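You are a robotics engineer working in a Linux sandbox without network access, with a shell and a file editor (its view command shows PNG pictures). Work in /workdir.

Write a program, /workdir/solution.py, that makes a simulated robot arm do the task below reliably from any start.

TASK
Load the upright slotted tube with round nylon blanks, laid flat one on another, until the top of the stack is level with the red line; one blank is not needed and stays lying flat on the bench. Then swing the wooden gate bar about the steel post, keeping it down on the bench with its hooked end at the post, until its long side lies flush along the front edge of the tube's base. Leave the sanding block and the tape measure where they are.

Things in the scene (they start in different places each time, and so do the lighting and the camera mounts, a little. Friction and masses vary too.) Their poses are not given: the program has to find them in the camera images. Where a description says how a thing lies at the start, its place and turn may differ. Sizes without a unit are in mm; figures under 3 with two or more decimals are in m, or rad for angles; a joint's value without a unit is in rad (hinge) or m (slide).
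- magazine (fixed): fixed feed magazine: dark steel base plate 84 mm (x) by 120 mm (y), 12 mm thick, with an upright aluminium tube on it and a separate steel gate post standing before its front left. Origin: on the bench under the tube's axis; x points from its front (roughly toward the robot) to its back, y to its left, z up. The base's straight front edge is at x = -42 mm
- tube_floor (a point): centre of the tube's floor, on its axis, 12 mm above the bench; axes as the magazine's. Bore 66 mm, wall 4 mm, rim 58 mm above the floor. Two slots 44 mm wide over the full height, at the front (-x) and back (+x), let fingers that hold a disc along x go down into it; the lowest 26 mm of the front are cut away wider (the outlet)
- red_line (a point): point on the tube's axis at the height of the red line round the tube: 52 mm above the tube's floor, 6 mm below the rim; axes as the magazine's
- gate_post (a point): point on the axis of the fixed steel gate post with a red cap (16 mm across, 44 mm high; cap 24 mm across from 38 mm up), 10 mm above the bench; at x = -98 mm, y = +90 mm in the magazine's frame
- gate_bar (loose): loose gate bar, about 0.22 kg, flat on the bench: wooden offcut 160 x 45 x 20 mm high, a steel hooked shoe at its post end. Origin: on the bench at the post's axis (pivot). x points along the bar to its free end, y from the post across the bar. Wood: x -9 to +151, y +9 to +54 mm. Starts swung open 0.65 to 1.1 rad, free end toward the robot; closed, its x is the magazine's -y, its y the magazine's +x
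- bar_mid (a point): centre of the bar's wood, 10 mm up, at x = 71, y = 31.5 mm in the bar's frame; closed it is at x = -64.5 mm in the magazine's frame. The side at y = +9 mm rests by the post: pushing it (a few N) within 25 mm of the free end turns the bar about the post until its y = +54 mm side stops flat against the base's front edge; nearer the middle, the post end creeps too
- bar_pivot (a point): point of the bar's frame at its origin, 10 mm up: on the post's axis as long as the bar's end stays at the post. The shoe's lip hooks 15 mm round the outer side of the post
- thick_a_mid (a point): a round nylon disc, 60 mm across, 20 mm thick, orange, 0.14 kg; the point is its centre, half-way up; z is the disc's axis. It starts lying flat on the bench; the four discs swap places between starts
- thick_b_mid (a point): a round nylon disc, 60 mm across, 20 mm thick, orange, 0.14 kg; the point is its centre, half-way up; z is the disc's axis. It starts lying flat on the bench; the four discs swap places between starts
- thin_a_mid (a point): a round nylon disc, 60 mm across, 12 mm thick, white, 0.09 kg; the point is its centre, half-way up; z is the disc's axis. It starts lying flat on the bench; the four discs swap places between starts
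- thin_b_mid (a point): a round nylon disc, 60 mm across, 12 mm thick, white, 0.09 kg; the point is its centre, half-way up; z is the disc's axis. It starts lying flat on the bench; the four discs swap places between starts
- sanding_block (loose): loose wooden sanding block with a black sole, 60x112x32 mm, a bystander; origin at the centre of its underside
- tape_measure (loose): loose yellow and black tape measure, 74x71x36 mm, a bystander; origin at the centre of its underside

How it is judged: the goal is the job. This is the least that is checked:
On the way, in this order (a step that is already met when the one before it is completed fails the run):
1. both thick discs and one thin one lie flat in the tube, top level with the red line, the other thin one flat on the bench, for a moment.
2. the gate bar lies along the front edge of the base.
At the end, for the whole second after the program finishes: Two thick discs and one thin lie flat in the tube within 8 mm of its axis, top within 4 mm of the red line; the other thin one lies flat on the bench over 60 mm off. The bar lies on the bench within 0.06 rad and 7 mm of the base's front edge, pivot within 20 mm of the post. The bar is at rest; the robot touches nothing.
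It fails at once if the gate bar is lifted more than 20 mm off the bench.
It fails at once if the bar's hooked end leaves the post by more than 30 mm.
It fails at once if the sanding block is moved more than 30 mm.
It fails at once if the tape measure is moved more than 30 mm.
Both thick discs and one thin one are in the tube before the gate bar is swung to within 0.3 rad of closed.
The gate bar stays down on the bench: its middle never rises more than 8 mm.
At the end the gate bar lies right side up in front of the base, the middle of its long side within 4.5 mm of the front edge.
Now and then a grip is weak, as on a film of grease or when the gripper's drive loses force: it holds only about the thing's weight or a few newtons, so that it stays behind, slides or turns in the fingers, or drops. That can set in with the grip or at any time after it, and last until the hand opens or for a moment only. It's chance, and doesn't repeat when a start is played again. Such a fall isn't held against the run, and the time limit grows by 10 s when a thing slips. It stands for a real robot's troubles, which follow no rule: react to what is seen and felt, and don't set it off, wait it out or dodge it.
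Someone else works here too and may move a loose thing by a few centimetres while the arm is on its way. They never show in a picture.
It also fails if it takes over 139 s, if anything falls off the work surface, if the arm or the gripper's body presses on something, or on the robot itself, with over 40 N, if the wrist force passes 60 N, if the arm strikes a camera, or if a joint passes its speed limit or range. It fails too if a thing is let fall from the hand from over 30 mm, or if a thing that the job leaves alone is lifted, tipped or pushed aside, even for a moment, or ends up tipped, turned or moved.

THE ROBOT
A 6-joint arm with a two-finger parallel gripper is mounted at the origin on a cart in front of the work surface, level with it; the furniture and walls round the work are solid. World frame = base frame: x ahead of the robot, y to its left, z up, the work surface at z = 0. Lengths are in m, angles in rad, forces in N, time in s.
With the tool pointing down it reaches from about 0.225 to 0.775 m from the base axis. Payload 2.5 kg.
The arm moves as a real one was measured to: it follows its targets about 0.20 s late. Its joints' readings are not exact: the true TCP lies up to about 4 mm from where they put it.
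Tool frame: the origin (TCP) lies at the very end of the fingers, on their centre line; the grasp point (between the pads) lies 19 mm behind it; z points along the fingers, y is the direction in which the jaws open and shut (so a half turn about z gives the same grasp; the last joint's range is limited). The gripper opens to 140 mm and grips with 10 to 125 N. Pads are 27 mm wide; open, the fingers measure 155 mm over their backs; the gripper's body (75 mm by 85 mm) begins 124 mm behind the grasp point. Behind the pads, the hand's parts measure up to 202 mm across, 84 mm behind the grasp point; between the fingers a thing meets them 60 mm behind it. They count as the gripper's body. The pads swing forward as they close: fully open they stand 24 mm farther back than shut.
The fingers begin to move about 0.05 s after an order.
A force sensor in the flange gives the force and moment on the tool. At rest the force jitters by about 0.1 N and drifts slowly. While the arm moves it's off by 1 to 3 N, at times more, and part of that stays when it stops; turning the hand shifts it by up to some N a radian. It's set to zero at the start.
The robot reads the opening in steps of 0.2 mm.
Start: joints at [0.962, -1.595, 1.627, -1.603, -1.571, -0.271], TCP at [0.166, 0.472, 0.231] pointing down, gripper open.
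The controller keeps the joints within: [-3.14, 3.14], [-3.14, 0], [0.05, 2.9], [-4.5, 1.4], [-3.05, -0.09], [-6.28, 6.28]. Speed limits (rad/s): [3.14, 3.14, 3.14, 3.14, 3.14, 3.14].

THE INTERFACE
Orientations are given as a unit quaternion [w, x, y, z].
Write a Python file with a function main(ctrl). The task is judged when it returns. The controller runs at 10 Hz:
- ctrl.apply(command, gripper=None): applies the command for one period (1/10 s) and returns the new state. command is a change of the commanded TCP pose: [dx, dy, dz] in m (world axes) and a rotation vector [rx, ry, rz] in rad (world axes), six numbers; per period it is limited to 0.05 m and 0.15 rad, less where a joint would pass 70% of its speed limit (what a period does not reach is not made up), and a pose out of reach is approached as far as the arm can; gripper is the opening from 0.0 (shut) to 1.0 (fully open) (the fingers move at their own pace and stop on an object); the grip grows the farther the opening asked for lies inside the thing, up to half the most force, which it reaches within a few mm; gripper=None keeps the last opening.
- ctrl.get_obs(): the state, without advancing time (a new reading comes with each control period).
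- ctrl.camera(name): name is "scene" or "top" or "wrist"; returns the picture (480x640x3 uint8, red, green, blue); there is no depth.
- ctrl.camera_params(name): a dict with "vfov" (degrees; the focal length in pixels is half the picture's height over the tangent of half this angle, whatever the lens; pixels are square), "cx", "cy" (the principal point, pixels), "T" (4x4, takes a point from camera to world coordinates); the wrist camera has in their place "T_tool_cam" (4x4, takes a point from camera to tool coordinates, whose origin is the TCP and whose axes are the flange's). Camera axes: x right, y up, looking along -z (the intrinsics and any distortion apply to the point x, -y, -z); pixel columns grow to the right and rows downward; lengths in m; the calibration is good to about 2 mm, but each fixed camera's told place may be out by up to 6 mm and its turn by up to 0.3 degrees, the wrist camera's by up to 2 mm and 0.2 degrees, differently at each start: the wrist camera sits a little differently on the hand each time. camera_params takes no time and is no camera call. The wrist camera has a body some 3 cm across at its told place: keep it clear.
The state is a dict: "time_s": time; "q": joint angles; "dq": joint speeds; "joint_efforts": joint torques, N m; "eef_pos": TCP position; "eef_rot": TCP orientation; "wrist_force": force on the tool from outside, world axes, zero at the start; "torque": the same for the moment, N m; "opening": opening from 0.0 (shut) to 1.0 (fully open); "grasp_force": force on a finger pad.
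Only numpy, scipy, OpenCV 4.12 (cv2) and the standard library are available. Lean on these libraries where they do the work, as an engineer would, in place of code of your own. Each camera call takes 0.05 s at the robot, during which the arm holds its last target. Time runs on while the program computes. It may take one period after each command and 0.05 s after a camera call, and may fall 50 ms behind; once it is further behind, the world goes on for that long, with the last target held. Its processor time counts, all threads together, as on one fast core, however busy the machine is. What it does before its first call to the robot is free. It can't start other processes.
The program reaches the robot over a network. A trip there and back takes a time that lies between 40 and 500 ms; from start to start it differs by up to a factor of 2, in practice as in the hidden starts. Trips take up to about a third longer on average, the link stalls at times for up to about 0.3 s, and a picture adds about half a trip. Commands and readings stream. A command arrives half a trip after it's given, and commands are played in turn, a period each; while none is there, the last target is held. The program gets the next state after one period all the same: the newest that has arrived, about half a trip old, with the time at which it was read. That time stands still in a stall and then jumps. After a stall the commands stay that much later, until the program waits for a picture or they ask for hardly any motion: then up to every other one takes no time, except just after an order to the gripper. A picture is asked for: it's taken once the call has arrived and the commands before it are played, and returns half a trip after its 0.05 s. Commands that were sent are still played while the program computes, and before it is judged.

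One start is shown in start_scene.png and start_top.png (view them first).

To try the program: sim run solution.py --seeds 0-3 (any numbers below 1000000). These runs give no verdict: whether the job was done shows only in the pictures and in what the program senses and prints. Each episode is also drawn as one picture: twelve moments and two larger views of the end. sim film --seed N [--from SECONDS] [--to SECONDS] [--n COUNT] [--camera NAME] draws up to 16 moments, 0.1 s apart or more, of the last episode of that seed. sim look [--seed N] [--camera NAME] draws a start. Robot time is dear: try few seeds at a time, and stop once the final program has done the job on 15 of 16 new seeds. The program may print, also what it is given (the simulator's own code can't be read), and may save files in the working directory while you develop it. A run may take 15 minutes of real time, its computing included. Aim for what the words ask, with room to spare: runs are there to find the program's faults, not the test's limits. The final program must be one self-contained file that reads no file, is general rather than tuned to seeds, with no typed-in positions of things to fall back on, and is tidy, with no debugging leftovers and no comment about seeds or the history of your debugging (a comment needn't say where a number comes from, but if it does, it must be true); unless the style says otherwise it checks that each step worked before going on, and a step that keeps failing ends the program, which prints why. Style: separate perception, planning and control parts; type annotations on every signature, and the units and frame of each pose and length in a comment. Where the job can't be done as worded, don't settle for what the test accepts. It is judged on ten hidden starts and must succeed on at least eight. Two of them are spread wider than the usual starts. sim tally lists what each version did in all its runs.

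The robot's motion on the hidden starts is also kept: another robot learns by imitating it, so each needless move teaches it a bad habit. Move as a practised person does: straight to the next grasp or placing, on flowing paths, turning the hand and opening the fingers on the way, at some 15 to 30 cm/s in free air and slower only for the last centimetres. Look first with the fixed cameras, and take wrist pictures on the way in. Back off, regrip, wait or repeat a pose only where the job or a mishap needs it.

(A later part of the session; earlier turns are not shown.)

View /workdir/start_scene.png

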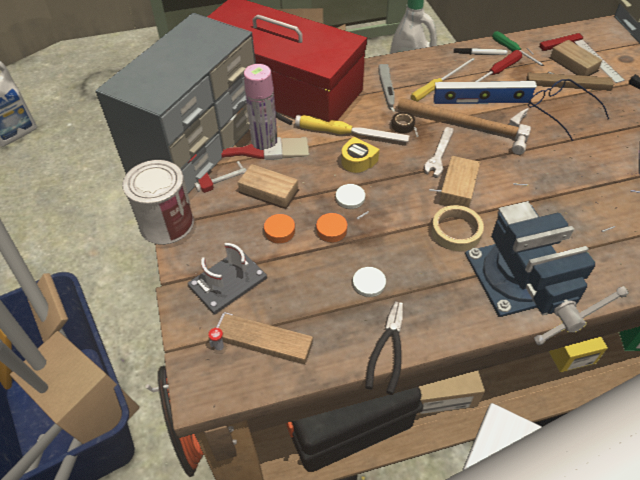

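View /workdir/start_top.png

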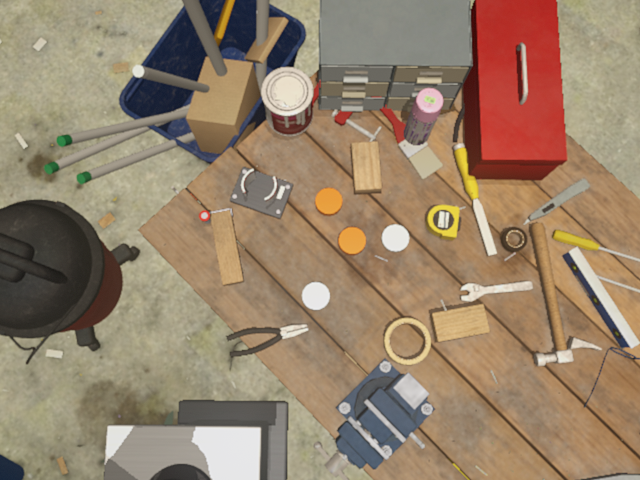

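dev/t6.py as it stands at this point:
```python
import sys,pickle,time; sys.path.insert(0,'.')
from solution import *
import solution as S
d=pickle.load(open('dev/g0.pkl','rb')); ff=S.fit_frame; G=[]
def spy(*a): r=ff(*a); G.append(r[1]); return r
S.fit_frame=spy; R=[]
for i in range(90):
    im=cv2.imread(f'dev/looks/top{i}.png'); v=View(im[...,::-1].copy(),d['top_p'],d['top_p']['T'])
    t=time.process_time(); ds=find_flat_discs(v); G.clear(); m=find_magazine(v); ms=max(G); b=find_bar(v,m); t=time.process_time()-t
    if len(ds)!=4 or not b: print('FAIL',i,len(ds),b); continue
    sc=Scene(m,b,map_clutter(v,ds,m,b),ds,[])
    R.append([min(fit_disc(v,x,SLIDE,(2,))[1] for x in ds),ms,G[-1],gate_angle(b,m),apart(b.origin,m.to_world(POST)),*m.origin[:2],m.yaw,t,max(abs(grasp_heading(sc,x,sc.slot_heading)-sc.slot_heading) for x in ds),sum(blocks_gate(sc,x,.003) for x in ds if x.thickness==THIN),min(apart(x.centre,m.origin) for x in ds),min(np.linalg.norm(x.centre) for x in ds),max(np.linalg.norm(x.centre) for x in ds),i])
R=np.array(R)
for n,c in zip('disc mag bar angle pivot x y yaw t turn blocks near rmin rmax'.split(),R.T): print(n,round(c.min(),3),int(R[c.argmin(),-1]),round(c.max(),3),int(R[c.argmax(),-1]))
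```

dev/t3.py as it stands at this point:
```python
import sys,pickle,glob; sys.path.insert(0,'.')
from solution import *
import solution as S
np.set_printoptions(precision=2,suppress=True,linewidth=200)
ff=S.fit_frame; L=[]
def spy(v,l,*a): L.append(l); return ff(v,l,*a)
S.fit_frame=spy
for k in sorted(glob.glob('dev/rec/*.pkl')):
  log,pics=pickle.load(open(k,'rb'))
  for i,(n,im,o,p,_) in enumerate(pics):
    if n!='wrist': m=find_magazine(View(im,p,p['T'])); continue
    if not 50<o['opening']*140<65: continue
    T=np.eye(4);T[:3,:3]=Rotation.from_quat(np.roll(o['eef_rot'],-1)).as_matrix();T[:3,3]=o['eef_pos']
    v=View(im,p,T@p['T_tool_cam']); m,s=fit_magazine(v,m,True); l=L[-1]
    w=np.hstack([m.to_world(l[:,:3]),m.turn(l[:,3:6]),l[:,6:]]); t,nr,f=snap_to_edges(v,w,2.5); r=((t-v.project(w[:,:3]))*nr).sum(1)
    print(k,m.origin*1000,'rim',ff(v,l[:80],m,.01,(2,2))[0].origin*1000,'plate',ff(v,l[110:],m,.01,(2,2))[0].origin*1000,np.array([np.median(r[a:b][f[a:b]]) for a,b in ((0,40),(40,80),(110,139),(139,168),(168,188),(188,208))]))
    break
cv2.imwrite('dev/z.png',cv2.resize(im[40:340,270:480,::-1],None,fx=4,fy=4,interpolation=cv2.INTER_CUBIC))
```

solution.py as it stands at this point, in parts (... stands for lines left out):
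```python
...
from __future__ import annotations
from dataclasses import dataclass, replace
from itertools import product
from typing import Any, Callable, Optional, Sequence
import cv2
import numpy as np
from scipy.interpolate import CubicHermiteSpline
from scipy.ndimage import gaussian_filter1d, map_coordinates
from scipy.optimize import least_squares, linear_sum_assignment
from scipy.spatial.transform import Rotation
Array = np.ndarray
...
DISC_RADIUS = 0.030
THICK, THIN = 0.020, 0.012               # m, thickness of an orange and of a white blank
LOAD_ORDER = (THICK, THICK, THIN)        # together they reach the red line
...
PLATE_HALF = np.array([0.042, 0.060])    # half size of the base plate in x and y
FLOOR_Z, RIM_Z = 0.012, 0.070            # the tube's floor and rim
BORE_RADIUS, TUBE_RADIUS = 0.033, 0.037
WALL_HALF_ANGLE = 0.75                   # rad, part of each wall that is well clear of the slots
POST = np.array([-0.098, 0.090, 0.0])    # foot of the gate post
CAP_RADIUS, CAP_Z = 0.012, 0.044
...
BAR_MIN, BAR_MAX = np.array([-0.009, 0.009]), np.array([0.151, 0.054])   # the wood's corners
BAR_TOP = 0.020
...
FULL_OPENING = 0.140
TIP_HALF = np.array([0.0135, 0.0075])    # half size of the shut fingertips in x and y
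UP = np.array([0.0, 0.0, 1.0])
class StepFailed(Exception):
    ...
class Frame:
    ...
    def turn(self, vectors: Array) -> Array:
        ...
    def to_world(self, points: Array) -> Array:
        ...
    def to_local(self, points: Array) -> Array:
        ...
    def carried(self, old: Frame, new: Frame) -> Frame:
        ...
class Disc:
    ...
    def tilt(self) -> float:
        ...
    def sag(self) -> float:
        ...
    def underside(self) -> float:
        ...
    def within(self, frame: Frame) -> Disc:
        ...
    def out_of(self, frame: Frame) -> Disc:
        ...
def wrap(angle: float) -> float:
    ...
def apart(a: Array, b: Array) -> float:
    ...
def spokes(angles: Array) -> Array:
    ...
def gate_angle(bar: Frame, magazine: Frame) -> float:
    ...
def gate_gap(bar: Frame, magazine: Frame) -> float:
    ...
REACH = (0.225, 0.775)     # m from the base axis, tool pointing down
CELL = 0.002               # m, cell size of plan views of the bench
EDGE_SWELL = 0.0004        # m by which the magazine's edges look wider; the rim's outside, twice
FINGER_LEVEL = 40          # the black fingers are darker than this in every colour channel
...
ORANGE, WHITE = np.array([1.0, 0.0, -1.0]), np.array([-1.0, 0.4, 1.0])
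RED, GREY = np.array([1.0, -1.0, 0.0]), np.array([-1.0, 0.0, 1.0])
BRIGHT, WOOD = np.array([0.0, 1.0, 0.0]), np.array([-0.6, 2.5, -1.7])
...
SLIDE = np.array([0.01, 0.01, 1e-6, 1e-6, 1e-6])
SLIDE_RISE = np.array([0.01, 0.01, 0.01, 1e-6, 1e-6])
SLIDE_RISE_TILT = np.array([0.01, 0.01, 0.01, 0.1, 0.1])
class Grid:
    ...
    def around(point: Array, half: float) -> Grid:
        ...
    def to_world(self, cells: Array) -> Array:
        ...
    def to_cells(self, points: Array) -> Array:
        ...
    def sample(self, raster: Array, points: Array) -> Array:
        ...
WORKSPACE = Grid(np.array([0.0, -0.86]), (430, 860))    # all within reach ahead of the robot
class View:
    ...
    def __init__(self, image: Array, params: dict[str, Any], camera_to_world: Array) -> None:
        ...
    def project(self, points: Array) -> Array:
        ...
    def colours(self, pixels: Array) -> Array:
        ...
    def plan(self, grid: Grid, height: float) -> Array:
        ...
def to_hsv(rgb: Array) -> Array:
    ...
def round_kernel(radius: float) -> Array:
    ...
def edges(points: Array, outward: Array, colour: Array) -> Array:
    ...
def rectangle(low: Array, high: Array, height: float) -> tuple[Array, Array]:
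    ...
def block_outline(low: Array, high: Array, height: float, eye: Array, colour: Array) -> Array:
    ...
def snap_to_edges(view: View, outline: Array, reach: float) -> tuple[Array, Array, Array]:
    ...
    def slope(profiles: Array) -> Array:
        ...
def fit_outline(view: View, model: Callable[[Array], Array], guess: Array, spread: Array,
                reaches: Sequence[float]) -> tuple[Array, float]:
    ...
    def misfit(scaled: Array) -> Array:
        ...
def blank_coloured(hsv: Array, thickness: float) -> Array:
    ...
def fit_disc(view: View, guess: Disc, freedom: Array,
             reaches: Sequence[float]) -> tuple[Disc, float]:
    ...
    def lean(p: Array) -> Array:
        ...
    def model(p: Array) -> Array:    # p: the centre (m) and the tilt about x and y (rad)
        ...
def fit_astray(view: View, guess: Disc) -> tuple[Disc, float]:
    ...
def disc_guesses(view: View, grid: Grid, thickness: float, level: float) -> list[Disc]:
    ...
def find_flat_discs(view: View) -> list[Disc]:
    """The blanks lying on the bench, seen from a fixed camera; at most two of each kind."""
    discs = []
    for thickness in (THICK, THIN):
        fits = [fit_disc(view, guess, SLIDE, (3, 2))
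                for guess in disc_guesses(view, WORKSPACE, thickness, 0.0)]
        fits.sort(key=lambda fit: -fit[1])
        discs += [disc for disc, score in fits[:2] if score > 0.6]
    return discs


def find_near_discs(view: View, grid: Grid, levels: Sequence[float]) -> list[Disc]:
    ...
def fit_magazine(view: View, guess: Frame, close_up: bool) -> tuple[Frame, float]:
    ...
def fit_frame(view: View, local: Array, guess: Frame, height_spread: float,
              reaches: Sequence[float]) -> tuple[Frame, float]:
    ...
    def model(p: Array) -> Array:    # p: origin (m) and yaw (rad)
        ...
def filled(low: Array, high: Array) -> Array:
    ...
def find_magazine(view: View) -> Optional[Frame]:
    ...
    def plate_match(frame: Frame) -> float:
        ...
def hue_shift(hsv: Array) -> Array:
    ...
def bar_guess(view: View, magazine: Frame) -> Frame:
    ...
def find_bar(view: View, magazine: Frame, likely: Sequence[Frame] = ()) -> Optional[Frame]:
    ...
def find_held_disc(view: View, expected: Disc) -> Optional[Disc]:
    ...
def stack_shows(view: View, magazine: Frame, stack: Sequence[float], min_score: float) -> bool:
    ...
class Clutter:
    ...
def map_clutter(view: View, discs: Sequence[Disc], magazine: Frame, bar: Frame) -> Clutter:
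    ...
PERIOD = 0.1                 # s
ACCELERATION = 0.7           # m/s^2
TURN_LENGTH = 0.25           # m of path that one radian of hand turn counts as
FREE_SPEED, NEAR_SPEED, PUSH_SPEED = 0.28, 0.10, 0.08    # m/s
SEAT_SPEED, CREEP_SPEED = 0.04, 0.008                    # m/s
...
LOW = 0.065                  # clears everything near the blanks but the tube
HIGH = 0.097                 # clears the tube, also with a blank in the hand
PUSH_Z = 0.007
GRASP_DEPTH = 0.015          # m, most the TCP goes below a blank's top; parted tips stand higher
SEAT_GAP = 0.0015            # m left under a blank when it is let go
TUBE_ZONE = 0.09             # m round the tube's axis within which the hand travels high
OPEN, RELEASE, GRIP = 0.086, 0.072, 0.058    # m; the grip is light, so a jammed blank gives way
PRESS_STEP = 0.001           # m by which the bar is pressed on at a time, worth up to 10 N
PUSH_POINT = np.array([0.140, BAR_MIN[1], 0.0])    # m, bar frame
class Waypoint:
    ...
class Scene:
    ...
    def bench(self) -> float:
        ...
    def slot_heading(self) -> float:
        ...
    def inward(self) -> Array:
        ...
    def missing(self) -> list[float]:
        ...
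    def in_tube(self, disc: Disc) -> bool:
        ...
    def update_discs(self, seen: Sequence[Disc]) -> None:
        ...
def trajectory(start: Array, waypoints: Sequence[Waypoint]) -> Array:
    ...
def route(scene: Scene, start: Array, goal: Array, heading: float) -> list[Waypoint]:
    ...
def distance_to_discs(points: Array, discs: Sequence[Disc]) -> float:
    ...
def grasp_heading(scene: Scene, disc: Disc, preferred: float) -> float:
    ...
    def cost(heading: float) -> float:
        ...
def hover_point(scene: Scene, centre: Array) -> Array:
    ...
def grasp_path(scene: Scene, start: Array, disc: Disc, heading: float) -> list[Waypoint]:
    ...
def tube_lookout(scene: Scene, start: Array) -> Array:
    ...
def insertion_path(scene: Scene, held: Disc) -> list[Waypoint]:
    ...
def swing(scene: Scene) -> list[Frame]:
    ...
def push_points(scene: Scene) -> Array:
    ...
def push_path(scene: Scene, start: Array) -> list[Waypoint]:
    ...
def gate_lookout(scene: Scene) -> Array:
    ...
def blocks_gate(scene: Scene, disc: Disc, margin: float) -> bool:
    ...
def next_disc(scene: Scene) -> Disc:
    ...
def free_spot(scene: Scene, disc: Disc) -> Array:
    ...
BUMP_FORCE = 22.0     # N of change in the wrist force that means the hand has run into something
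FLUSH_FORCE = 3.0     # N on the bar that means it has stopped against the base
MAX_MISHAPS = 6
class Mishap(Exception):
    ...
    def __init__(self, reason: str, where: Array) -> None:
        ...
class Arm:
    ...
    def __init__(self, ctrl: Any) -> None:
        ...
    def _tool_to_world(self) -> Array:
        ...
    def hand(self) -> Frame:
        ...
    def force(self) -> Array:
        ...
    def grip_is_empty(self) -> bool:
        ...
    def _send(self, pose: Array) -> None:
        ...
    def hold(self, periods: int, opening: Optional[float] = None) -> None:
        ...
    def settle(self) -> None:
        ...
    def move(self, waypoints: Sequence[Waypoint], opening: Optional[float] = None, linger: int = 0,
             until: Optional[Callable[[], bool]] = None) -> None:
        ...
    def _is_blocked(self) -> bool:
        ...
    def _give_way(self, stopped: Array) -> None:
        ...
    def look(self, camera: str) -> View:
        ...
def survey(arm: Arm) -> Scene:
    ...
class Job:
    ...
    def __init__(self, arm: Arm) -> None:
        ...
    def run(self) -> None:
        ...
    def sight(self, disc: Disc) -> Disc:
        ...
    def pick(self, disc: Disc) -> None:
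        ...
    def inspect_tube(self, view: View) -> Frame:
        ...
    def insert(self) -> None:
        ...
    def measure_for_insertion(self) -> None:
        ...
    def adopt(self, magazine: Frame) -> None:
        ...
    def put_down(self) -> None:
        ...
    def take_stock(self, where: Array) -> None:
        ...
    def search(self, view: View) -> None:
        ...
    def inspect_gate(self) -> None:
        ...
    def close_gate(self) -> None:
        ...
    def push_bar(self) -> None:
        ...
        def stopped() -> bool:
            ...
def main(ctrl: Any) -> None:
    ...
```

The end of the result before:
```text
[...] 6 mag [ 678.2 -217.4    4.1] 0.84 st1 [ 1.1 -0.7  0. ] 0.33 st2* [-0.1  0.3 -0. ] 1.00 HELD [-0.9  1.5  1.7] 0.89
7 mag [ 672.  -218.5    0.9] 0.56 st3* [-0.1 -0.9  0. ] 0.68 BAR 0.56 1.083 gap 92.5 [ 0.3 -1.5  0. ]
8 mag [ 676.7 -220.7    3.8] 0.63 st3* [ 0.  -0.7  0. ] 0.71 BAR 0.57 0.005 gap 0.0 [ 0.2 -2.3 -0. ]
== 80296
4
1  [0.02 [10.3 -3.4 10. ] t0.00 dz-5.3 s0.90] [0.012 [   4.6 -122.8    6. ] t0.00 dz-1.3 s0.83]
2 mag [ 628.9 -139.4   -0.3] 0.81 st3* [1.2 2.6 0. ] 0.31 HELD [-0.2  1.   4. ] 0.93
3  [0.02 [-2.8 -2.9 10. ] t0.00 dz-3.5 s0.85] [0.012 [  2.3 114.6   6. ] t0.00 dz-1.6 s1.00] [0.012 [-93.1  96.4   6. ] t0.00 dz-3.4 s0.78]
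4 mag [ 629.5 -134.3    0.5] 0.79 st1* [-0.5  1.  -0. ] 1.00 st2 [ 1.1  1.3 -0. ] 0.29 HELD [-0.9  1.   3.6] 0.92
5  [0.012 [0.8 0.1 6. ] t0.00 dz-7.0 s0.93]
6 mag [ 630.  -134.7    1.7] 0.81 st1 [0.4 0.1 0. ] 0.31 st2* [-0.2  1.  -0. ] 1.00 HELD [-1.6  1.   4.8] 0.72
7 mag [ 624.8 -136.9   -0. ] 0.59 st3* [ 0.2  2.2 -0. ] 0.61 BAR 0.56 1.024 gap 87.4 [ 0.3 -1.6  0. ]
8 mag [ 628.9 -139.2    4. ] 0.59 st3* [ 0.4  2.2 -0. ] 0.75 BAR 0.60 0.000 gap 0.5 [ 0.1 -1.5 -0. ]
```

```bash
cd /workdir; cat > dev/t7.py <<'E'
import sys,pickle,time; sys.path.insert(0,'.')
from solution import *
import solution as S
d=pickle.load(open('dev/g0.pkl','rb')); fo=S.fit_outline; G=[]
def spy(*a): r=fo(*a); G.append(r[1]); return r
S.fit_outline=spy
se=S.snap_to_edges; L=[]
def spy2(v,o,r): x=se(v,o,r); L.append((o,x)); return x
S.snap_to_edges=spy2; tiles=[]
for i in (6,26,8,35):
    im=cv2.imread(f'dev/looks/top{i}.png'); v=View(im[...,::-1].copy(),d['top_p'],d['top_p']['T'])
    for t in (THICK,THIN):
        for j,g in enumerate(disc_guesses(v,WORKSPACE,t,0.)):
            f,s=fit_disc(v,g,SLIDE,(3,2)); print(i,t,g.centre.round(3),round(G[-1],2),round(s,2))
            if j<2:
                ol,(tt,_,f_)=L[-1]; u0=v.project(f.centre).astype(int)-22
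                z=cv2.resize(im[u0[1]:u0[1]+44,u0[0]:u0[0]+44],None,fx=7,fy=7,interpolation=cv2.INTER_CUBIC)
                for pts,c in ((v.project(ol[:,:3]),(255,0,0)),(tt[f_],(0,0,255))):
                    for u in pts: cv2.circle(z,tuple(((u-u0)*7+3.5).astype(int).tolist()),1,c,-1)
                tiles.append(z)
cv2.imwrite('dev/m.png',np.vstack([np.hstack(tiles[r:r+4]) for r in range(0,12,4)]))
E
python3 dev/t7.py
```

View /workdir/dev/m.png

```text
6 0.02 [ 0.548 -0.318  0.01 ] 0.6 0.6
6 0.02 [ 0.516 -0.192  0.01 ] 0.6 0.6
6 0.012 [ 0.474 -0.266  0.006] 1.0 1.0
6 0.012 [ 0.476 -0.478  0.006] 0.94 0.94
6 0.012 [0.208 0.27  0.006] 0.08 0.08
6 0.012 [ 0.254 -0.438  0.006] 0.44 0.44
6 0.012 [0.734 0.032 0.006] 0.33 0.33
26 0.02 [ 0.444 -0.448  0.01 ] 0.6 0.6
26 0.02 [ 0.61  -0.358  0.01 ] 0.6 0.6
26 0.012 [ 0.506 -0.266  0.006] 1.0 1.0
26 0.012 [ 0.542 -0.166  0.006] 1.0 1.0
26 0.012 [ 0.542 -0.338  0.006] 0.24 0.2
26 0.012 [ 0.232 -0.43   0.006] 0.42 0.42
26 0.012 [0.722 0.026 0.006] 0.35 0.35
8 0.02 [ 0.42 -0.27  0.01] 0.69 0.69
8 0.02 [ 0.584 -0.352  0.01 ] 0.56 0.56
8 0.012 [ 0.464 -0.392  0.006] 1.0 1.0
8 0.012 [ 0.644 -0.272  0.006] 0.68 0.68
8 0.012 [ 0.26  -0.476  0.006] 0.42 0.38
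8 0.012 [ 0.47  -0.59   0.006] 0.26 0.17
8 0.012 [0.618 0.316 0.006] 0.22 0.21
35 0.02 [ 0.498 -0.446  0.01 ] 0.6 0.6
35 0.02 [ 0.596 -0.288  0.01 ] 0.6 0.6
35 0.012 [ 0.446 -0.182  0.006] 1.0 1.0
35 0.012 [ 0.47  -0.344  0.006] 1.0 1.0
35 0.012 [ 0.258 -0.03   0.006] 0.0 0.0
35 0.012 [ 0.312 -0.26   0.006] 0.04 0.03
35 0.012 [ 0.25  -0.458  0.006] 0.31 0.31
```

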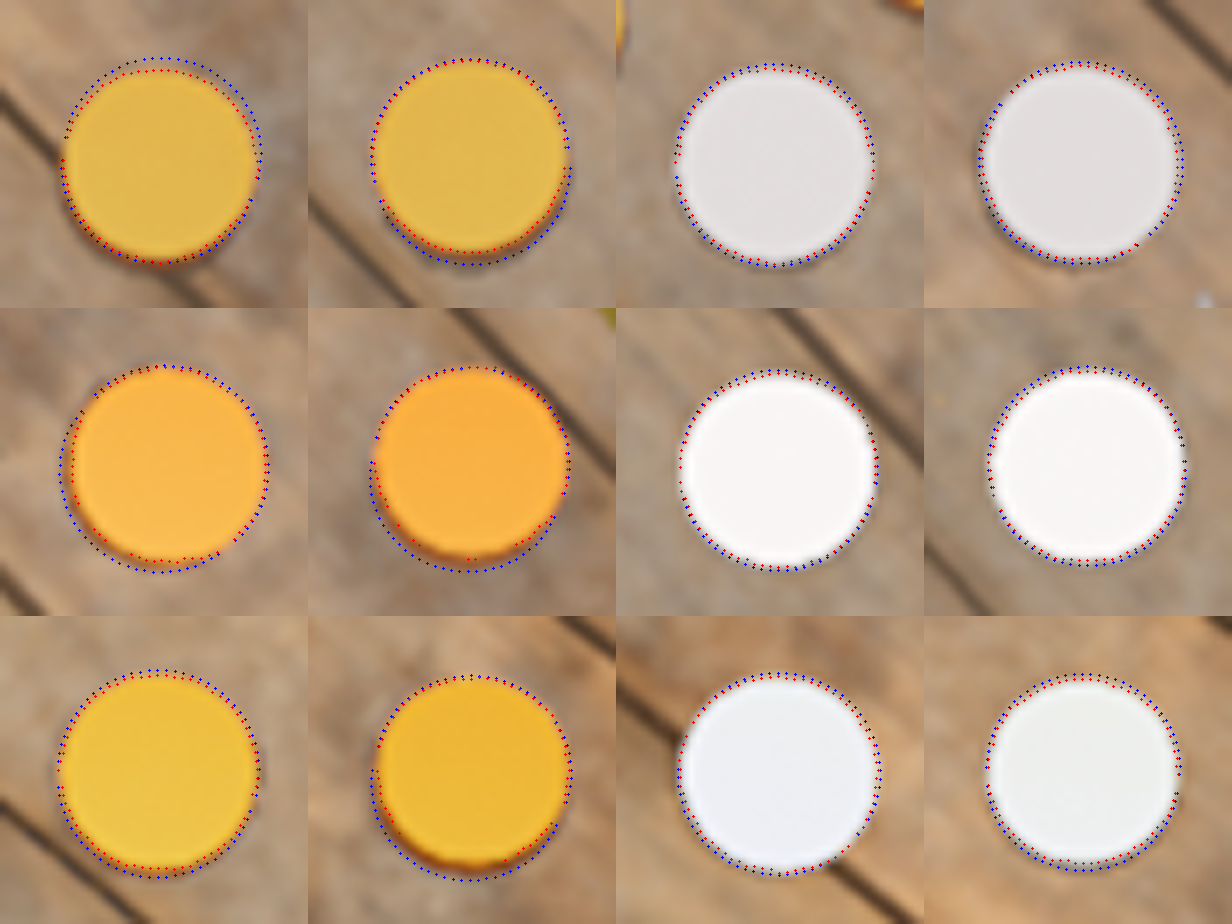

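```bash
cd /workdir; sed -i 's/fits\[:2\] if score > 0.6/fits[:2] if score > 0.5/' solution.py; python3 - <<'E'
import sys,pickle,glob; sys.path.insert(0,'.')
from solution import *
for k in sorted(glob.glob('dev/rec/*.pkl')):
    n,im,o,p,_=pickle.load(open(k,'rb'))[1][0]; v=View(im,p,p['T'])
    print(k,round(p['vfov'],2),p['T'][:3,3].round(3),[round(fit_disc(v,x,SLIDE,(2,))[1].item(),2) for x in find_flat_discs(v)])
E
python3 dev/t6.py | head -4; wc solution.py; awk 'length>100{print FILENAME": "FNR}' solution.py; sed -n '490,800p' solution.py
```

```bash
cd /workdir; sed -n '800,$p' solution.py
```

```text
dev/rec/10193.pkl 41.01 [ 0.256 -0.244  1.347] [0.85, 1.0, 1.0, 1.0]
dev/rec/12455.pkl 41.01 [ 0.256 -0.261  1.374] [1.0, 0.81, 1.0, 1.0]
dev/rec/62145.pkl 41.01 [ 0.241 -0.261  1.379] [0.92, 0.69, 1.0, 1.0]
dev/rec/71077.pkl 41.01 [ 0.23  -0.248  1.369] [0.88, 0.6, 1.0, 1.0]
dev/rec/79476.pkl 41.01 [ 0.239 -0.273  1.378] [0.74, 0.69, 1.0, 1.0]
dev/rec/80296.pkl 41.01 [ 0.256 -0.255  1.347] [0.74, 0.68, 1.0, 1.0]
dev/rec/90222.pkl 41.01 [ 0.254 -0.253  1.35 ] [0.92, 0.72, 1.0, 1.0]
dev/rec/99419.pkl 41.01 [ 0.231 -0.255  1.377] [0.72, 0.64, 1.0, 1.0]
disc 0.542 16 1.0 17
mag 0.668 42 0.952 0
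bar 0.49 12 0.959 7
angle 0.652 49 1.11 13
 1202  6995 58382 solution.py
solution.py: 330
solution.py: 727
        matches.append((score, Frame(pivot, frame.yaw)))
    return max(matches, key=lambda match: match[0])[1]


def find_bar(view: View, magazine: Frame, likely: Sequence[Frame] = ()) -> Optional[Frame]:
    """Fit the bar's silhouette, starting from a search by colour and from any likely poses."""
    fits = []
    for guess in (bar_guess(view, magazine), *likely):
        outline = block_outline(BAR_MIN, BAR_MAX, BAR_TOP, guess.to_local(view.eye), WOOD)
        fits.append(fit_frame(view, outline, guess, 1e-6, (6, 3, 2)))
    bar, support = max(fits, key=lambda fit: fit[1])
    return bar if support > 0.3 else None


def find_held_disc(view: View, expected: Disc) -> Optional[Disc]:
    """The blank in the hand, which may have slid or turned.

    Its apparent size gives its height only to a few mm, so a smaller change is not believed.
    """
    disc, score = fit_disc(view, expected, SLIDE_RISE, (6, 3, 2))
    if score < 0.7:
        disc, score = max((disc, score), fit_astray(view, expected), key=lambda fit: fit[1])
    doubt = 0.008 if expected.thickness == THIN else 0.005    # m
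    if disc.tilt < 0.1 and abs(disc.centre[2] - expected.centre[2]) < doubt:
        disc, score = fit_disc(view, expected, SLIDE, (6, 3, 2))
    return disc if score > 0.3 else None


def stack_shows(view: View, magazine: Frame, stack: Sequence[float], min_score: float) -> bool:
    """Whether the last of these blanks (thicknesses, m) lies flat in the tube at its level."""
    level = FLOOR_Z + sum(stack) - stack[-1] / 2    # m, magazine frame
    expected = Disc(stack[-1], magazine.to_world(level * UP), UP)
    disc, score = fit_disc(view, expected, SLIDE, (5, 3, 2))
    rival, rival_score = fit_disc(view, expected, SLIDE_RISE, (8, 4, 2))
    elsewhere = rival_score > score + 0.15 and abs(rival.centre[2] - expected.centre[2]) > 0.01
    return score > min_score and apart(disc.centre, expected.centre) < 0.0065 and not elsewhere


@dataclass(frozen=True)
class Clutter:
    """Plan-view distances (m) to everything on the bench but the blanks."""
    grid: Grid
    to_any: Array
    to_bulky: Array    # to things so broad that they may also be tall


def map_clutter(view: View, discs: Sequence[Disc], magazine: Frame, bar: Frame) -> Clutter:
    """Mark the magazine, the bar and all else that is not coloured like the bench."""
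    hsv = view.plan(WORKSPACE, BAR_TOP)
    shift = cv2.medianBlur(hue_shift(hsv), 5)
    taken = ((shift > 2.8) | (shift < -5) | (hsv[..., 1] < 0.15) | (hsv[..., 1] > 0.6)
             | (hsv[..., 2] < 60)).astype(np.uint8)
    for disc in discs:
        cell = np.round(WORKSPACE.to_cells(disc.centre)).astype(int)
        cv2.circle(taken, cell.tolist(), round((DISC_RADIUS + 0.006) / CELL), 0, -1)
    for frame, low, high in ((magazine, -PLATE_HALF, PLATE_HALF), (bar, BAR_MIN, BAR_MAX)):
        cells = WORKSPACE.to_cells(frame.to_world(filled(low, high)))
        cv2.fillConvexPoly(taken, cv2.convexHull(np.round(cells).astype(np.int32)), 1)
    taken = cv2.morphologyEx(taken, cv2.MORPH_OPEN, round_kernel(0.002))
    _, labels, stats, _ = cv2.connectedComponentsWithStats(taken)
    taken[stats[labels, cv2.CC_STAT_AREA] * CELL ** 2 < 0.02 ** 2] = 0
    bulky = cv2.morphologyEx(taken, cv2.MORPH_OPEN, round_kernel(0.04))
    return Clutter(WORKSPACE, *(CELL * cv2.distanceTransform(1 - mask, cv2.DIST_L2, 5)
                                for mask in (taken, bulky)))


# ======================================================================================
# Planning
# ======================================================================================

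PERIOD = 0.1                 # s
ACCELERATION = 0.7           # m/s^2
TURN_LENGTH = 0.25           # m of path that one radian of hand turn counts as
FREE_SPEED, NEAR_SPEED, PUSH_SPEED = 0.28, 0.10, 0.08    # m/s
SEAT_SPEED, CREEP_SPEED = 0.04, 0.008                    # m/s

# TCP heights above the bench, m.
LOW = 0.065                  # clears everything near the blanks but the tube
HIGH = 0.097                 # clears the tube, also with a blank in the hand
PUSH_Z = 0.007

GRASP_DEPTH = 0.015          # m, most the TCP goes below a blank's top; parted tips stand higher
SEAT_GAP = 0.0015            # m left under a blank when it is let go
TUBE_ZONE = 0.09             # m round the tube's axis within which the hand travels high
OPEN, RELEASE, GRIP = 0.086, 0.072, 0.058    # m; the grip is light, so a jammed blank gives way
PRESS_STEP = 0.001           # m by which the bar is pressed on at a time, worth up to 10 N
PUSH_POINT = np.array([0.140, BAR_MIN[1], 0.0])    # m, bar frame


@dataclass(frozen=True)
class Waypoint:
    """A corner of the tool's path."""
    point: Array                 # m, world, TCP
    heading: float               # rad
    speed: float = FREE_SPEED    # m/s on the way to it
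    blend: float = 0.02          # m before and after it over which the corner is rounded


@dataclass
class Scene:
    """What is known of the bench."""
    magazine: Frame
    bar: Frame
    clutter: Clutter
    discs: list[Disc]          # the blanks that are not in their place in the tube
    stack: list[float]         # m, thicknesses of those that are, lowest first
    jaw_offset: float = 0.0    # m, hand's y: where the wrist camera sees the middle of the jaws

    @property
    def bench(self) -> float:
        """World height of the bench as the arm's readings have it, m."""
        return float(self.magazine.origin[2])

    @property
    def slot_heading(self) -> float:
        """Heading (rad) with the jaws in line with the slots and the camera on the post's side."""
        return self.magazine.yaw + np.pi / 2

    @property
    def inward(self) -> Array:
        """World direction from the magazine's front to its back."""
        return self.magazine.turn(np.array([1.0, 0.0, 0.0]))

    @property
    def missing(self) -> list[float]:
        """The thicknesses (m) of which a blank is unaccounted for."""
        known = self.stack + [disc.thickness for disc in self.discs]
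        return [thickness for thickness in (THICK, THIN) if known.count(thickness) < 2]

    def in_tube(self, disc: Disc) -> bool:
        """Whether a blank is between the tube's walls, well placed or not."""
        return (apart(disc.centre, self.magazine.origin) < BORE_RADIUS
                and disc.centre[2] < self.bench + RIM_Z)

    def update_discs(self, seen: Sequence[Disc]) -> None:
        """Match the blanks seen to the known ones; those left over stand in for missing ones."""
        top = self.bench + FLOOR_Z + sum(self.stack)    # m, world
        seen = [disc for disc in seen if not (self.in_tube(disc) and disc.centre[2] < top + 0.003)]
        far = 0.09    # m: a blank farther than this from a known one is not the same one
        moved = np.full((len(self.discs), len(seen)), far)
        for (row, old), (column, new) in product(enumerate(self.discs), enumerate(seen)):
            if old.thickness == new.thickness:
                moved[row, column] = min(far, np.linalg.norm(new.centre - old.centre))
        for row, column in zip(*linear_sum_assignment(moved)):
            if moved[row, column] < far:
                self.discs[row] = seen[column]
        for disc in seen:
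            if disc not in self.discs and disc.thickness in self.missing:
                self.discs.append(disc)


def trajectory(start: Array, waypoints: Sequence[Waypoint]) -> Array:
    """Tool poses, one per period, from rest at the pose `start` to rest at the last waypoint."""
    scale = np.array([1.0, 1.0, 1.0, TURN_LENGTH])
    corners, legs = [start * scale], []
    for waypoint in waypoints:
        corner = np.r_[waypoint.point, waypoint.heading] * scale
        if np.linalg.norm(corner - corners[-1]) > 1e-4:
            corners.append(corner)
            legs.append(waypoint)
    if not legs:
        return np.empty((0, 4))

    lengths = np.linalg.norm(np.diff(corners, axis=0), axis=1)
    directions = np.diff(corners, axis=0) / lengths[:, None]
    t = np.linspace(0, 1, 25)[1:, None]
    points, limits = [corners[0]], [0.0]
    for i, (corner, leg) in enumerate(zip(corners[1:], legs)):
        last = i + 1 == len(legs)
        cut = 0.0 if last else min(leg.blend, 0.49 * lengths[i], 0.49 * lengths[i + 1])
        entry = corner - cut * directions[i]
        points.extend((1 - t) * points[-1] + t * entry)
        limits.extend([leg.speed] * len(t))
        if not last:
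            leave = corner + cut * directions[i + 1]
            points.extend((1 - t) ** 2 * entry + 2 * t * (1 - t) * corner + t ** 2 * leave)
            limits.extend(np.where(t[:, 0] < 0.5, leg.speed, legs[i + 1].speed))

    steps = np.linalg.norm(np.diff(points, axis=0), axis=1)
    tangents = np.diff(points, axis=0) / steps[:, None]
    curvature = 2 * np.linalg.norm(np.diff(tangents, axis=0), axis=1) / (steps[1:] + steps[:-1])
    speed = np.minimum(limits, np.r_[0.0, np.sqrt(ACCELERATION / (curvature + 1e-6)), 0.0])
    for i in range(len(steps)):
        speed[i + 1] = min(speed[i + 1], np.sqrt(speed[i] ** 2 + 2 * ACCELERATION * steps[i]))
    for i in reversed(range(len(steps))):
        speed[i] = min(speed[i], np.sqrt(speed[i + 1] ** 2 + 2 * ACCELERATION * steps[i]))
    times = np.r_[0.0, np.cumsum(2 * steps / (speed[1:] + speed[:-1]))]
    along = np.r_[0.0, np.cumsum(steps)]
    ticks = np.linspace(0, times[-1], int(np.ceil(times[-1] / PERIOD)) + 1)[1:]
    progress = CubicHermiteSpline(times, along, speed)(ticks)
    return np.column_stack([np.interp(progress, along, axis)
                            for axis in np.transpose(points)]) / scale


def route(scene: Scene, start: Array, goal: Array, heading: float) -> list[Waypoint]:
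    """From the tool pose `start`, rise clear and go straight to a world point (m) in free air."""
    tube = scene.magazine.origin
    clear = scene.bench + (HIGH if apart(start, tube) < TUBE_ZONE else LOW)
    top = np.r_[start[:2], clear if start[2] < clear - 0.01 else start[2]]
    waypoints = [Waypoint(top, start[3], blend=0.03)]
    shares = np.linspace(0, 1, 41)
    over_tube = [s for s in shares if apart(top + s * (goal - top), tube) < TUBE_ZONE]
    for share in over_tube[:1] + over_tube[-1:]:
        point = top + share * (goal - top)
        if 0 < share < 1 and point[2] < scene.bench + HIGH - 0.015:
            waypoints.append(Waypoint(np.r_[point[:2], scene.bench + HIGH - 0.01],
                                      start[3] + share * (heading - start[3]), blend=0.05))
    return waypoints + [Waypoint(goal, heading)]


def distance_to_discs(points: Array, discs: Sequence[Disc]) -> float:
    """Least horizontal distance (m) from world points (m) to the edge of any of the blanks."""
    return min((np.linalg.norm(points[:, :2] - disc.centre[:2], axis=1).min() - DISC_RADIUS
                for disc in discs), default=np.inf)


def grasp_heading(scene: Scene, disc: Disc, preferred: float) -> float:
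    """The heading nearest the preferred one (rad) that leaves the open hand room round a blank."""
    if apart(disc.centre, scene.magazine.origin) < TUBE_RADIUS:
        return scene.slot_heading
    finger = filled(np.array([-TIP_HALF[0], DISC_RADIUS + 0.006]),
                    np.array([TIP_HALF[0], OPEN / 2 + TIP_HALF[1]]))
    knuckles = filled(np.array([-0.02, -0.09]), np.array([0.02, 0.09]))
    others = [other for other in scene.discs if other is not disc]

    def cost(heading: float) -> float:
        hand = Frame(disc.centre, heading)
        fingers = hand.to_world(np.vstack([finger, -finger]))
        clutter = scene.clutter
        room = min(clutter.grid.sample(clutter.to_any, fingers).min(),
                   distance_to_discs(fingers, others))
        headroom = clutter.grid.sample(clutter.to_bulky, hand.to_world(knuckles)).min()
        askew = abs(hand.turn(np.array([0.0, 1.0, 0.0])) @ disc.axis) if disc.tilt > 0.12 else 0.0
        turning = 0.0 if heading == preferred else 1.0 + abs(heading - preferred)
        return (turning + 300 * max(0.0, 0.016 - room) + 150 * max(0.0, 0.015 - headroom)
                + 20 * askew)

    return min([preferred, *(scene.slot_heading + np.linspace(-np.pi / 2, np.pi / 2, 37))], key=cost)


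def hover_point(scene: Scene, centre: Array) -> Array:
    """World TCP point (m) from which a blank with this world centre (m) is looked at and taken."""
    near_tube = apart(centre, scene.magazine.origin) < TUBE_ZONE
    return np.r_[centre[:2], max(scene.bench + (HIGH if near_tube else LOW), centre[2] + 0.05)]


def grasp_path(scene: Scene, start: Array, disc: Disc, heading: float) -> list[Waypoint]:
    """From the tool pose `start`, near a blank, down until the pads are on either side of it."""
    above = hover_point(scene, disc.centre)
    if apart(start, above) > 0.015 or abs(heading - start[3]) > 0.05:
        way = route(scene, start, above, heading)
    else:
        way = [Waypoint(above - 0.02 * UP, heading)]
    grasp = disc.centre + (disc.thickness / 2 - min(GRASP_DEPTH, disc.thickness)) * UP
    return way + [Waypoint(grasp + 0.02 * UP, heading), Waypoint(grasp, heading, NEAR_SPEED)]


def tube_lookout(scene: Scene, start: Array) -> Array:
    """World TCP point (m) on the way in from `start` where the camera looks down the tube.

    A held blank hides nothing of the magazine from there, and hangs beside its base.
    """
    aside = -(PLATE_HALF[1] + DISC_RADIUS + 0.004)    # m, magazine y
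    x, y, _ = scene.magazine.to_local(start[:3])
    return scene.magazine.to_world(np.array([np.clip(x * aside / min(y, aside), -0.05, 0.05),
                                             aside, HIGH]))


def insertion_path(scene: Scene, held: Disc) -> list[Waypoint]:
    """Over the tube and down onto the stack; `held` is in the hand's upright frame."""
    heading = scene.slot_heading
    axis = scene.magazine.origin - Frame(np.zeros(3), heading).turn(held.centre)
    above = np.r_[axis[:2], max(scene.bench + HIGH, axis[2] + RIM_Z + held.sag + 0.02)]
    seat = axis + (FLOOR_Z + sum(scene.stack) + held.sag + SEAT_GAP) * UP
    return [Waypoint(above, heading, blend=0.014),
            Waypoint(seat + 0.012 * UP, heading, NEAR_SPEED), Waypoint(seat, heading, SEAT_SPEED)]


def swing(scene: Scene) -> list[Frame]:
    """The bar's poses as it turns about the post from where it lies until it is shut."""
    post = scene.magazine.to_world(POST)
    angle = gate_angle(scene.bar, scene.magazine)
    return [Frame(post + (scene.bar.origin - post) * (1 - share), scene.bar.yaw + share * angle)
            for share in np.linspace(0, 1, 2 + int(abs(angle) / 0.08))]


def push_points(scene: Scene) -> Array:
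    """World TCP points (m) of the shut fingers: just short of the bar, then along its swing.

    The hand keeps the slots' heading, so one corner of a finger pushes until, at the end, the
    finger's back lies flat on the bar.
    """
    corner = scene.magazine.turn(np.array([TIP_HALF[1] - scene.jaw_offset, -TIP_HALF[0], 0.0]))
    contacts = [scene.bar.to_world(PUSH_POINT - [0.0, 0.016, 0.0])]
    contacts += [bar.to_world(PUSH_POINT) for bar in swing(scene)]
    return np.array(contacts) - corner + PUSH_Z * UP


def push_path(scene: Scene, start: Array) -> list[Waypoint]:
    """From the tool pose `start` down behind the bar, round the post and up against the base."""
    heading = scene.slot_heading
    behind, *arc, square = push_points(scene)
    slack = -PLATE_HALF[0] - POST[0] - BAR_MAX[1]    # m from square at the post to flush
    return (route(scene, start, np.r_[behind[:2], scene.bench + LOW], heading)
            + [Waypoint(behind + 0.02 * UP, heading),
               Waypoint(behind, heading, NEAR_SPEED, blend=0.008)]
            + [Waypoint(point, heading, PUSH_SPEED) for point in arc
               if (square - point) @ scene.inward > 0.003]
            + [Waypoint(square - 0.001 * scene.inward, heading, PUSH_SPEED),
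               Waypoint(square + (slack + PRESS_STEP) * scene.inward, heading, CREEP_SPEED)])
```

```text


def gate_lookout(scene: Scene) -> Array:
    """World TCP point (m) on the way from the tube to the bar from which both are in view."""
    return np.r_[0.45 * scene.magazine.origin[:2] + 0.55 * push_points(scene)[0, :2],
                 scene.bench + HIGH]


def blocks_gate(scene: Scene, disc: Disc, margin: float) -> bool:
    """Whether the bar or the fingers pushing it would come within `margin` (m) of a blank."""
    wood, _ = rectangle(BAR_MIN, BAR_MAX, 0.0)
    tips = Frame(np.zeros(3), scene.slot_heading).turn(filled(-TIP_HALF, TIP_HALF))
    swept = [bar.to_world(wood) for bar in swing(scene)] + [p + tips for p in push_points(scene)]
    return distance_to_discs(np.vstack(swept), [disc]) < margin


def next_disc(scene: Scene) -> Disc:
    """The blank to load next: one that lies askew or in the gate's way, or else the nearest."""
    wanted = [disc for disc in scene.discs if disc.thickness == LOAD_ORDER[len(scene.stack)]]
    if not wanted:
        raise StepFailed("the blank that is needed next is hidden, on edge or out of reach")
    return min(wanted, key=lambda disc: (disc.underside < scene.bench + 0.006,
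                                         not blocks_gate(scene, disc, 0.01),
                                         apart(disc.centre, scene.magazine.origin)))


def free_spot(scene: Scene, disc: Disc) -> Array:
    """The nearest world point (m) on the bench where a blank is out of everything's way."""
    others = [other for other in scene.discs if other is not disc]
    for radius in np.arange(0.02, 0.3, 0.02):
        for direction in spokes(np.linspace(0, 2 * np.pi, 16, endpoint=False)):
            spot = np.r_[disc.centre[:2], scene.bench] + radius * direction
            room = min(scene.clutter.grid.sample(scene.clutter.to_any, spot[None])[0],
                       distance_to_discs(spot[None], others))
            if (room > 0.06 and REACH[0] + 0.1 < np.linalg.norm(spot) < REACH[1] - 0.03
                    and not blocks_gate(scene, replace(disc, centre=spot), 0.015)):
                return spot
    raise StepFailed("there is no free place on the bench to put a blank down")


# ======================================================================================
# Control
# ======================================================================================

BUMP_FORCE = 22.0     # N of change in the wrist force that means the hand has run into something
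FLUSH_FORCE = 3.0     # N on the bar that means it has stopped against the base
MAX_MISHAPS = 6


class Mishap(Exception):
    """Something went wrong that a fresh look and another try may put right."""

    def __init__(self, reason: str, where: Array) -> None:
        """`where` is the tool pose at which it happened."""
        super().__init__(reason)
        self.where = np.array(where)


class Arm:
    """Streams tool poses and gripper orders to the robot, and reads its sensors."""

    def __init__(self, ctrl: Any) -> None:
        self._ctrl = ctrl
        self.state = ctrl.get_obs()
        tool = self._tool_to_world()
        self.target = np.r_[tool[:3, 3], np.arctan2(tool[1, 0], tool[0, 0])]    # commanded pose
        self.opening = FULL_OPENING                                             # m, commanded

    def _tool_to_world(self) -> Array:
        """The measured tool frame, 4x4 in m."""
        tool = np.eye(4)
        tool[:3, :3] = Rotation.from_quat(np.roll(self.state["eef_rot"], -1)).as_matrix()
        tool[:3, 3] = self.state["eef_pos"]
        return tool

    @property
    def hand(self) -> Frame:
        """The upright frame at the measured TCP, turned to the tool's heading."""
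        tool = self._tool_to_world()
        return Frame(tool[:3, 3], float(np.arctan2(tool[1, 0], tool[0, 0])))

    @property
    def force(self) -> Array:
        """Wrist force, N, world axes."""
        return np.array(self.state["wrist_force"])

    @property
    def grip_is_empty(self) -> bool:
        """Whether the fingers were told to grip a blank and have closed on nothing."""
        return (self.opening == GRIP and self.state["grasp_force"] < 0.5
                and self.state["opening"] * FULL_OPENING < GRIP + 0.0004)

    def _send(self, pose: Array) -> None:
        """Command a tool pose for one period."""
        dx, dy, dz, turn = pose - self.target
        self.target = np.array(pose)
        self.state = self._ctrl.apply([dx, dy, dz, 0.0, 0.0, turn],
                                      gripper=self.opening / FULL_OPENING)

    def hold(self, periods: int, opening: Optional[float] = None) -> None:
        """Keep the target while the arm catches up or the fingers move to `opening` (m)."""
        if opening is not None:
            self.opening = opening
        for _ in range(periods):
            self._send(self.target)

    def settle(self) -> None:
        """Wait until the readings show that the arm has arrived."""
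        for _ in range(15):
            if np.linalg.norm(self.hand.origin - self.target[:3]) < 0.001:
                return
            self.hold(1)
        raise StepFailed("the arm does not reach its target")

    def move(self, waypoints: Sequence[Waypoint], opening: Optional[float] = None, linger: int = 0,
             until: Optional[Callable[[], bool]] = None) -> None:
        """Follow a path and stay at its end for `linger` periods, watching the grip and the force.

        The fingers go to `opening` (m) in the later part of the way; `until` ends the move early.
        """
        poses = np.vstack([self.target, trajectory(self.target, waypoints)])
        count = len(poses) - 1
        poses = np.vstack([poses, np.tile(poses[-1], (linger + 1, 1))])
        for i in range(1, count + linger + 1):
            if opening is not None and i > 0.6 * count:
                self.opening = opening
            self._send(poses[i])
            if until is not None and until():
                return
            here = np.r_[self.hand.origin, poses[i, 3] + wrap(self.hand.yaw - poses[i, 3])]
            if self.grip_is_empty:
                self.opening = RELEASE    # so that the fingertips cannot come down on the blank
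                self._send(0.35 * poses[i] + 0.65 * poses[i + 1])    # brake along the path
                self._send(poses[i + 1])
                raise Mishap("the blank slipped out of the fingers", here)
            if self._is_blocked():
                self._give_way(here)
                raise Mishap("the hand ran into something", here)

    def _is_blocked(self) -> bool:
        """Whether a large force keeps the hand from its target."""
        ahead = self.target[:3] - self.hand.origin
        size = np.linalg.norm(self.force)
        return bool(size > BUMP_FORCE and self.force @ ahead < -0.3 * size * np.linalg.norm(ahead))

    def _give_way(self, stopped: Array) -> None:
        """Take the target back to just clear of the tool pose at which the hand was stopped."""
        goal = stopped + np.r_[0.008 * self.force / np.linalg.norm(self.force), 0.0]
        change = np.abs(goal - self.target) / [0.025, 0.025, 0.04, 0.1]
        for pose in np.linspace(self.target, goal, int(np.linalg.norm(change)) + 2)[1:]:
            self._send(pose)
        self.hold(8)

    def look(self, camera: str) -> View:
        """Take a picture."""
        image = self._ctrl.camera(camera)
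        self.state = self._ctrl.get_obs()
        params = self._ctrl.camera_params(camera)
        pose = self._tool_to_world() @ params["T_tool_cam"] if camera == "wrist" else params["T"]
        return View(image, params, np.asarray(pose))


def survey(arm: Arm) -> Scene:
    """Find everything with a fixed camera, before the arm moves."""
    for camera in ("top", "scene", "top"):
        view = arm.look(camera)
        discs = find_flat_discs(view)
        magazine = find_magazine(view)
        bar = find_bar(view, magazine) if magazine else None
        if bar and len(discs) == 4:
            return Scene(magazine, bar, map_clutter(view, discs, magazine, bar), discs, [])
    raise StepFailed("the fixed cameras do not show the magazine, the bar and all four blanks")


class Job:
    """The steps of the job, each with its check."""

    def __init__(self, arm: Arm) -> None:
        self.arm = arm
        self.scene = survey(arm)
        self.surveyed = list(self.scene.discs)    # the blanks as the fixed camera saw them
        self.home = arm.target                    # tool pose that keeps out of the cameras' way
        self.held: Optional[Disc] = None          # the blank in the hand, in the hand's frame
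        self.seen_from = self.home                # tool pose at the last close-up of the blanks
        self.tube_measured = False

    def run(self) -> None:
        """Load the tube and shut the gate, taking stock again after each mishap."""
        mishap: Optional[Mishap] = None
        for _ in range(MAX_MISHAPS + 1):
            try:
                if mishap:
                    self.take_stock(mishap.where)
                while len(self.scene.stack) < len(LOAD_ORDER):
                    self.pick(next_disc(self.scene))
                    self.insert()
                self.close_gate()
                return
            except Mishap as latest:
                print(f"{self.arm.state['time_s']:.1f} s: {latest}")
                mishap = latest
        raise StepFailed(f"too many mishaps; the last was that {mishap}")

    def sight(self, disc: Disc) -> Disc:
        """Bring the blanks up to date from a close-up, and return this one as it lies now."""
        arm, scene = self.arm, self.scene
        levels = [scene.bench]
        if disc.underside > scene.bench + 0.01:
            levels.append(disc.underside)
        index = scene.discs.index(disc)
        view = arm.look("wrist")
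        scene.update_discs(find_near_discs(view, Grid.around(disc.centre, 0.13), levels))
        self.seen_from = arm.target
        if scene.discs[index] is disc:
            scene.discs.remove(disc)
            raise Mishap("the blank is not where it was seen", arm.target)
        return scene.discs[index]

    def pick(self, disc: Disc) -> None:
        """Go to a blank, look at it on the way down, and grip it; later moves watch the grip."""
        arm, scene = self.arm, self.scene
        if apart(self.seen_from, arm.target) > 0.001 or apart(arm.target, disc.centre) > 0.06:
            way = route(scene, arm.target, hover_point(scene, disc.centre),
                        grasp_heading(scene, disc, scene.slot_heading))
            arm.move(way, OPEN, linger=3)
            disc = self.sight(disc)
        heading = grasp_heading(scene, disc, arm.target[3])
        arm.move(grasp_path(scene, arm.target, disc, heading), linger=2)
        arm.hold(2, GRIP)
        self.held = disc.within(Frame(arm.target[:3], heading))
        scene.discs.remove(disc)

    def inspect_tube(self, view: View) -> Frame:
        """The magazine as a close-up shows it; also checks the blank that was loaded last."""
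        scene = self.scene
        magazine, support = fit_magazine(view, scene.magazine, close_up=True)
        if support < 0.3:
            raise Mishap("the wrist camera does not show the magazine", self.arm.target)
        if scene.stack and not stack_shows(view, magazine, scene.stack, 0.3):
            scene.stack.pop()
            raise Mishap("the last blank does not lie flat in the tube",
                         np.r_[magazine.origin, scene.slot_heading])
        return magazine

    def insert(self) -> None:
        """Carry the blank to the tube, measure both in one picture, and lay it on the stack."""
        arm, scene = self.arm, self.scene
        if scene.in_tube(self.held.out_of(Frame(arm.target[:3], arm.target[3]))):
            arm.move(insertion_path(scene, self.held)[-1:], linger=2)
        else:
            lookout = tube_lookout(scene, arm.target)
            arm.move(route(scene, arm.target, lookout, scene.slot_heading), linger=1)
            self.measure_for_insertion()
            arm.move(insertion_path(scene, self.held), linger=2)
        arm.hold(1, RELEASE)
        scene.stack.append(self.held.thickness)
        self.held = None

    def measure_for_insertion(self) -> None:
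        """See how the blank sits in the hand and, the first time, exactly where the tube is."""
        arm = self.arm
        if not self.tube_measured:
            arm.settle()
        view = arm.look("wrist")
        magazine = self.inspect_tube(view)
        if not self.tube_measured:
            self.adopt(magazine)
        if arm.grip_is_empty:
            raise Mishap("the blank slipped out of the fingers", arm.target)
        disc = find_held_disc(view, self.held.out_of(arm.hand))
        if disc is None or disc.tilt > 0.5:
            raise Mishap("the blank does not sit squarely in the fingers", arm.target)
        self.held = disc.within(arm.hand)
        self.scene.jaw_offset = float(self.held.centre[1])

    def adopt(self, magazine: Frame) -> None:
        """Take over the magazine's exact pose, and correct the earlier findings to match."""
        scene = self.scene
        shift = magazine.origin - scene.magazine.origin    # m, world
        grid = replace(scene.clutter.grid, corner=scene.clutter.grid.corner + shift[:2])
        scene.clutter = replace(scene.clutter, grid=grid)
        scene.bar = scene.bar.carried(scene.magazine, magazine)
        scene.discs = [replace(disc, centre=disc.centre
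                               + (shift if disc in self.surveyed else shift[2] * UP))
                       for disc in scene.discs]
        self.held = replace(self.held, centre=self.held.centre + shift[2] * UP)
        scene.magazine = magazine
        self.tube_measured = True

    def put_down(self) -> None:
        """Lay the blank in the hand on a free part of the bench."""
        arm, scene, held = self.arm, self.scene, self.held
        heading = arm.target[3]
        spot = free_spot(scene, held.out_of(Frame(arm.target[:3], heading)))
        seat = spot + (held.sag - held.centre[2] + 2 * SEAT_GAP) * UP
        arm.move(route(scene, arm.target, spot + HIGH * UP, heading)
                 + [Waypoint(seat + 0.02 * UP, heading), Waypoint(seat, heading, SEAT_SPEED)],
                 linger=2)
        arm.hold(1, RELEASE)
        self.held = None
        scene.discs.append(Disc(held.thickness, spot + held.thickness / 2 * UP, UP))

    def take_stock(self, where: Array) -> None:
        """Empty the hand and account for all four blanks, looking first from near a tool pose."""
        arm, scene = self.arm, self.scene
        if arm.grip_is_empty:
            arm.opening = RELEASE
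        elif arm.opening == GRIP:
            self.put_down()
        self.held = None
        beside_tube = tube_lookout(scene, where)
        lookouts = [(beside_tube, scene.slot_heading)]
        if apart(where, scene.magazine.origin) > TUBE_ZONE and apart(where, beside_tube) > 0.01:
            lookouts.insert(0, (np.r_[where[:2], max(where[2], scene.bench + LOW)], where[3]))
        wide = Frame(lookouts[0][0], scene.slot_heading).to_world(np.array([-0.08, 0.0, 0.12]))
        lookouts.insert(1, (wide, scene.slot_heading))
        for point, heading in lookouts:
            if scene.missing:
                arm.move(route(scene, arm.target, point, heading), OPEN, linger=3)
                self.search(arm.look("wrist"))
        if scene.missing:
            arm.move(route(scene, arm.target, self.home[:3], self.home[3]))
            for camera in ("top", "scene"):
                scene.update_discs(find_flat_discs(arm.look(camera)))

    def search(self, view: View) -> None:
        """Look for missing blanks in a close-up: first in their place in the tube, then around."""
        scene = self.scene
        self.seen_from = self.arm.target
        grown = list(LOAD_ORDER[:len(scene.stack) + 1])
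        close = (apart(view.eye, scene.magazine.origin) < 0.08
                 and self.seen_from[2] < scene.bench + HIGH + 0.02)
        if close and grown[-1] in scene.missing and stack_shows(view, scene.magazine, grown, 0.45):
            scene.stack = grown
        for count in (1, 4):
            if scene.missing:
                levels = scene.bench + np.linspace(0.0, RIM_Z, count)
                scene.update_discs(find_near_discs(view, Grid.around(self.seen_from, 0.25), levels))

    def inspect_gate(self) -> None:
        """Check the stack, and bring the bar and the spare blank up to date, from a close-up."""
        scene = self.scene
        view = self.arm.look("wrist")
        magazine = self.inspect_tube(view)
        bar = find_bar(view, magazine, [scene.bar.carried(scene.magazine, magazine)])
        if bar is None:
            raise Mishap("the wrist camera does not show the gate bar", self.arm.target)
        scene.bar = bar.carried(magazine, scene.magazine)
        around_end = Grid.around(bar.to_world(PUSH_POINT), 0.15)
        scene.update_discs(find_near_discs(view, around_end, [scene.bench]))

    def close_gate(self) -> None:
        """Push the bar round the post until it stops against the base, and check that it did."""
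        arm, scene = self.arm, self.scene
        heading = scene.slot_heading
        arm.move(route(scene, arm.target, gate_lookout(scene), heading), 0.0, linger=1)
        for tries_left in (3, 2, 1, 0):
            self.inspect_gate()
            angle, gap = gate_angle(scene.bar, scene.magazine), gate_gap(scene.bar, scene.magazine)
            if abs(angle) < 0.03 and gap < 0.0025:
                print(f"Done: the stack is at the red line; the bar lies {gap * 1000:.1f} mm "
                      f"and {angle:.3f} rad from the base's edge.")
                return
            if not tries_left:
                raise StepFailed("the gate bar does not come to lie flush with the base")
            if scene.discs and blocks_gate(scene, scene.discs[0], 0.003):
                self.pick(scene.discs[0])
                self.put_down()
                arm.move(route(scene, arm.target, gate_lookout(scene), heading), 0.0, linger=1)
            else:
                self.push_bar()

    def push_bar(self) -> None:
        """Swing the bar until the force shows that it has stopped, then lift the hand clear."""
        arm, scene = self.arm, self.scene
        way = push_path(scene, arm.target)
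        end, heading = way[-1].point, way[-1].heading
        sliding = [-arm.force @ scene.inward]    # N, readings from before the bar meets the base

        def stopped() -> bool:
            resistance = -arm.force @ scene.inward
            if np.linalg.norm(end - arm.hand.origin) > 0.006:
                sliding.append(resistance)
                return False
            return bool(resistance - np.median(sliding[-5:]) > FLUSH_FORCE)

        for _ in range(5):
            arm.move(way, linger=8, until=stopped)
            if stopped():
                break
            way = [Waypoint(arm.target[:3] + PRESS_STEP * scene.inward, heading, CREEP_SPEED)]
        scene.bar = swing(scene)[-1]
        back = arm.target[:3] - 0.012 * scene.inward
        arm.move([Waypoint(back + 0.004 * UP, heading, NEAR_SPEED),
                  Waypoint(np.r_[back[:2], scene.bench + HIGH], heading)], linger=2)


def main(ctrl: Any) -> None:
    """Do the job, or say why it cannot be finished."""
    try:
        Job(Arm(ctrl)).run()
    except StepFailed as failure:
        print(f"Stopped: {failure}.")
```

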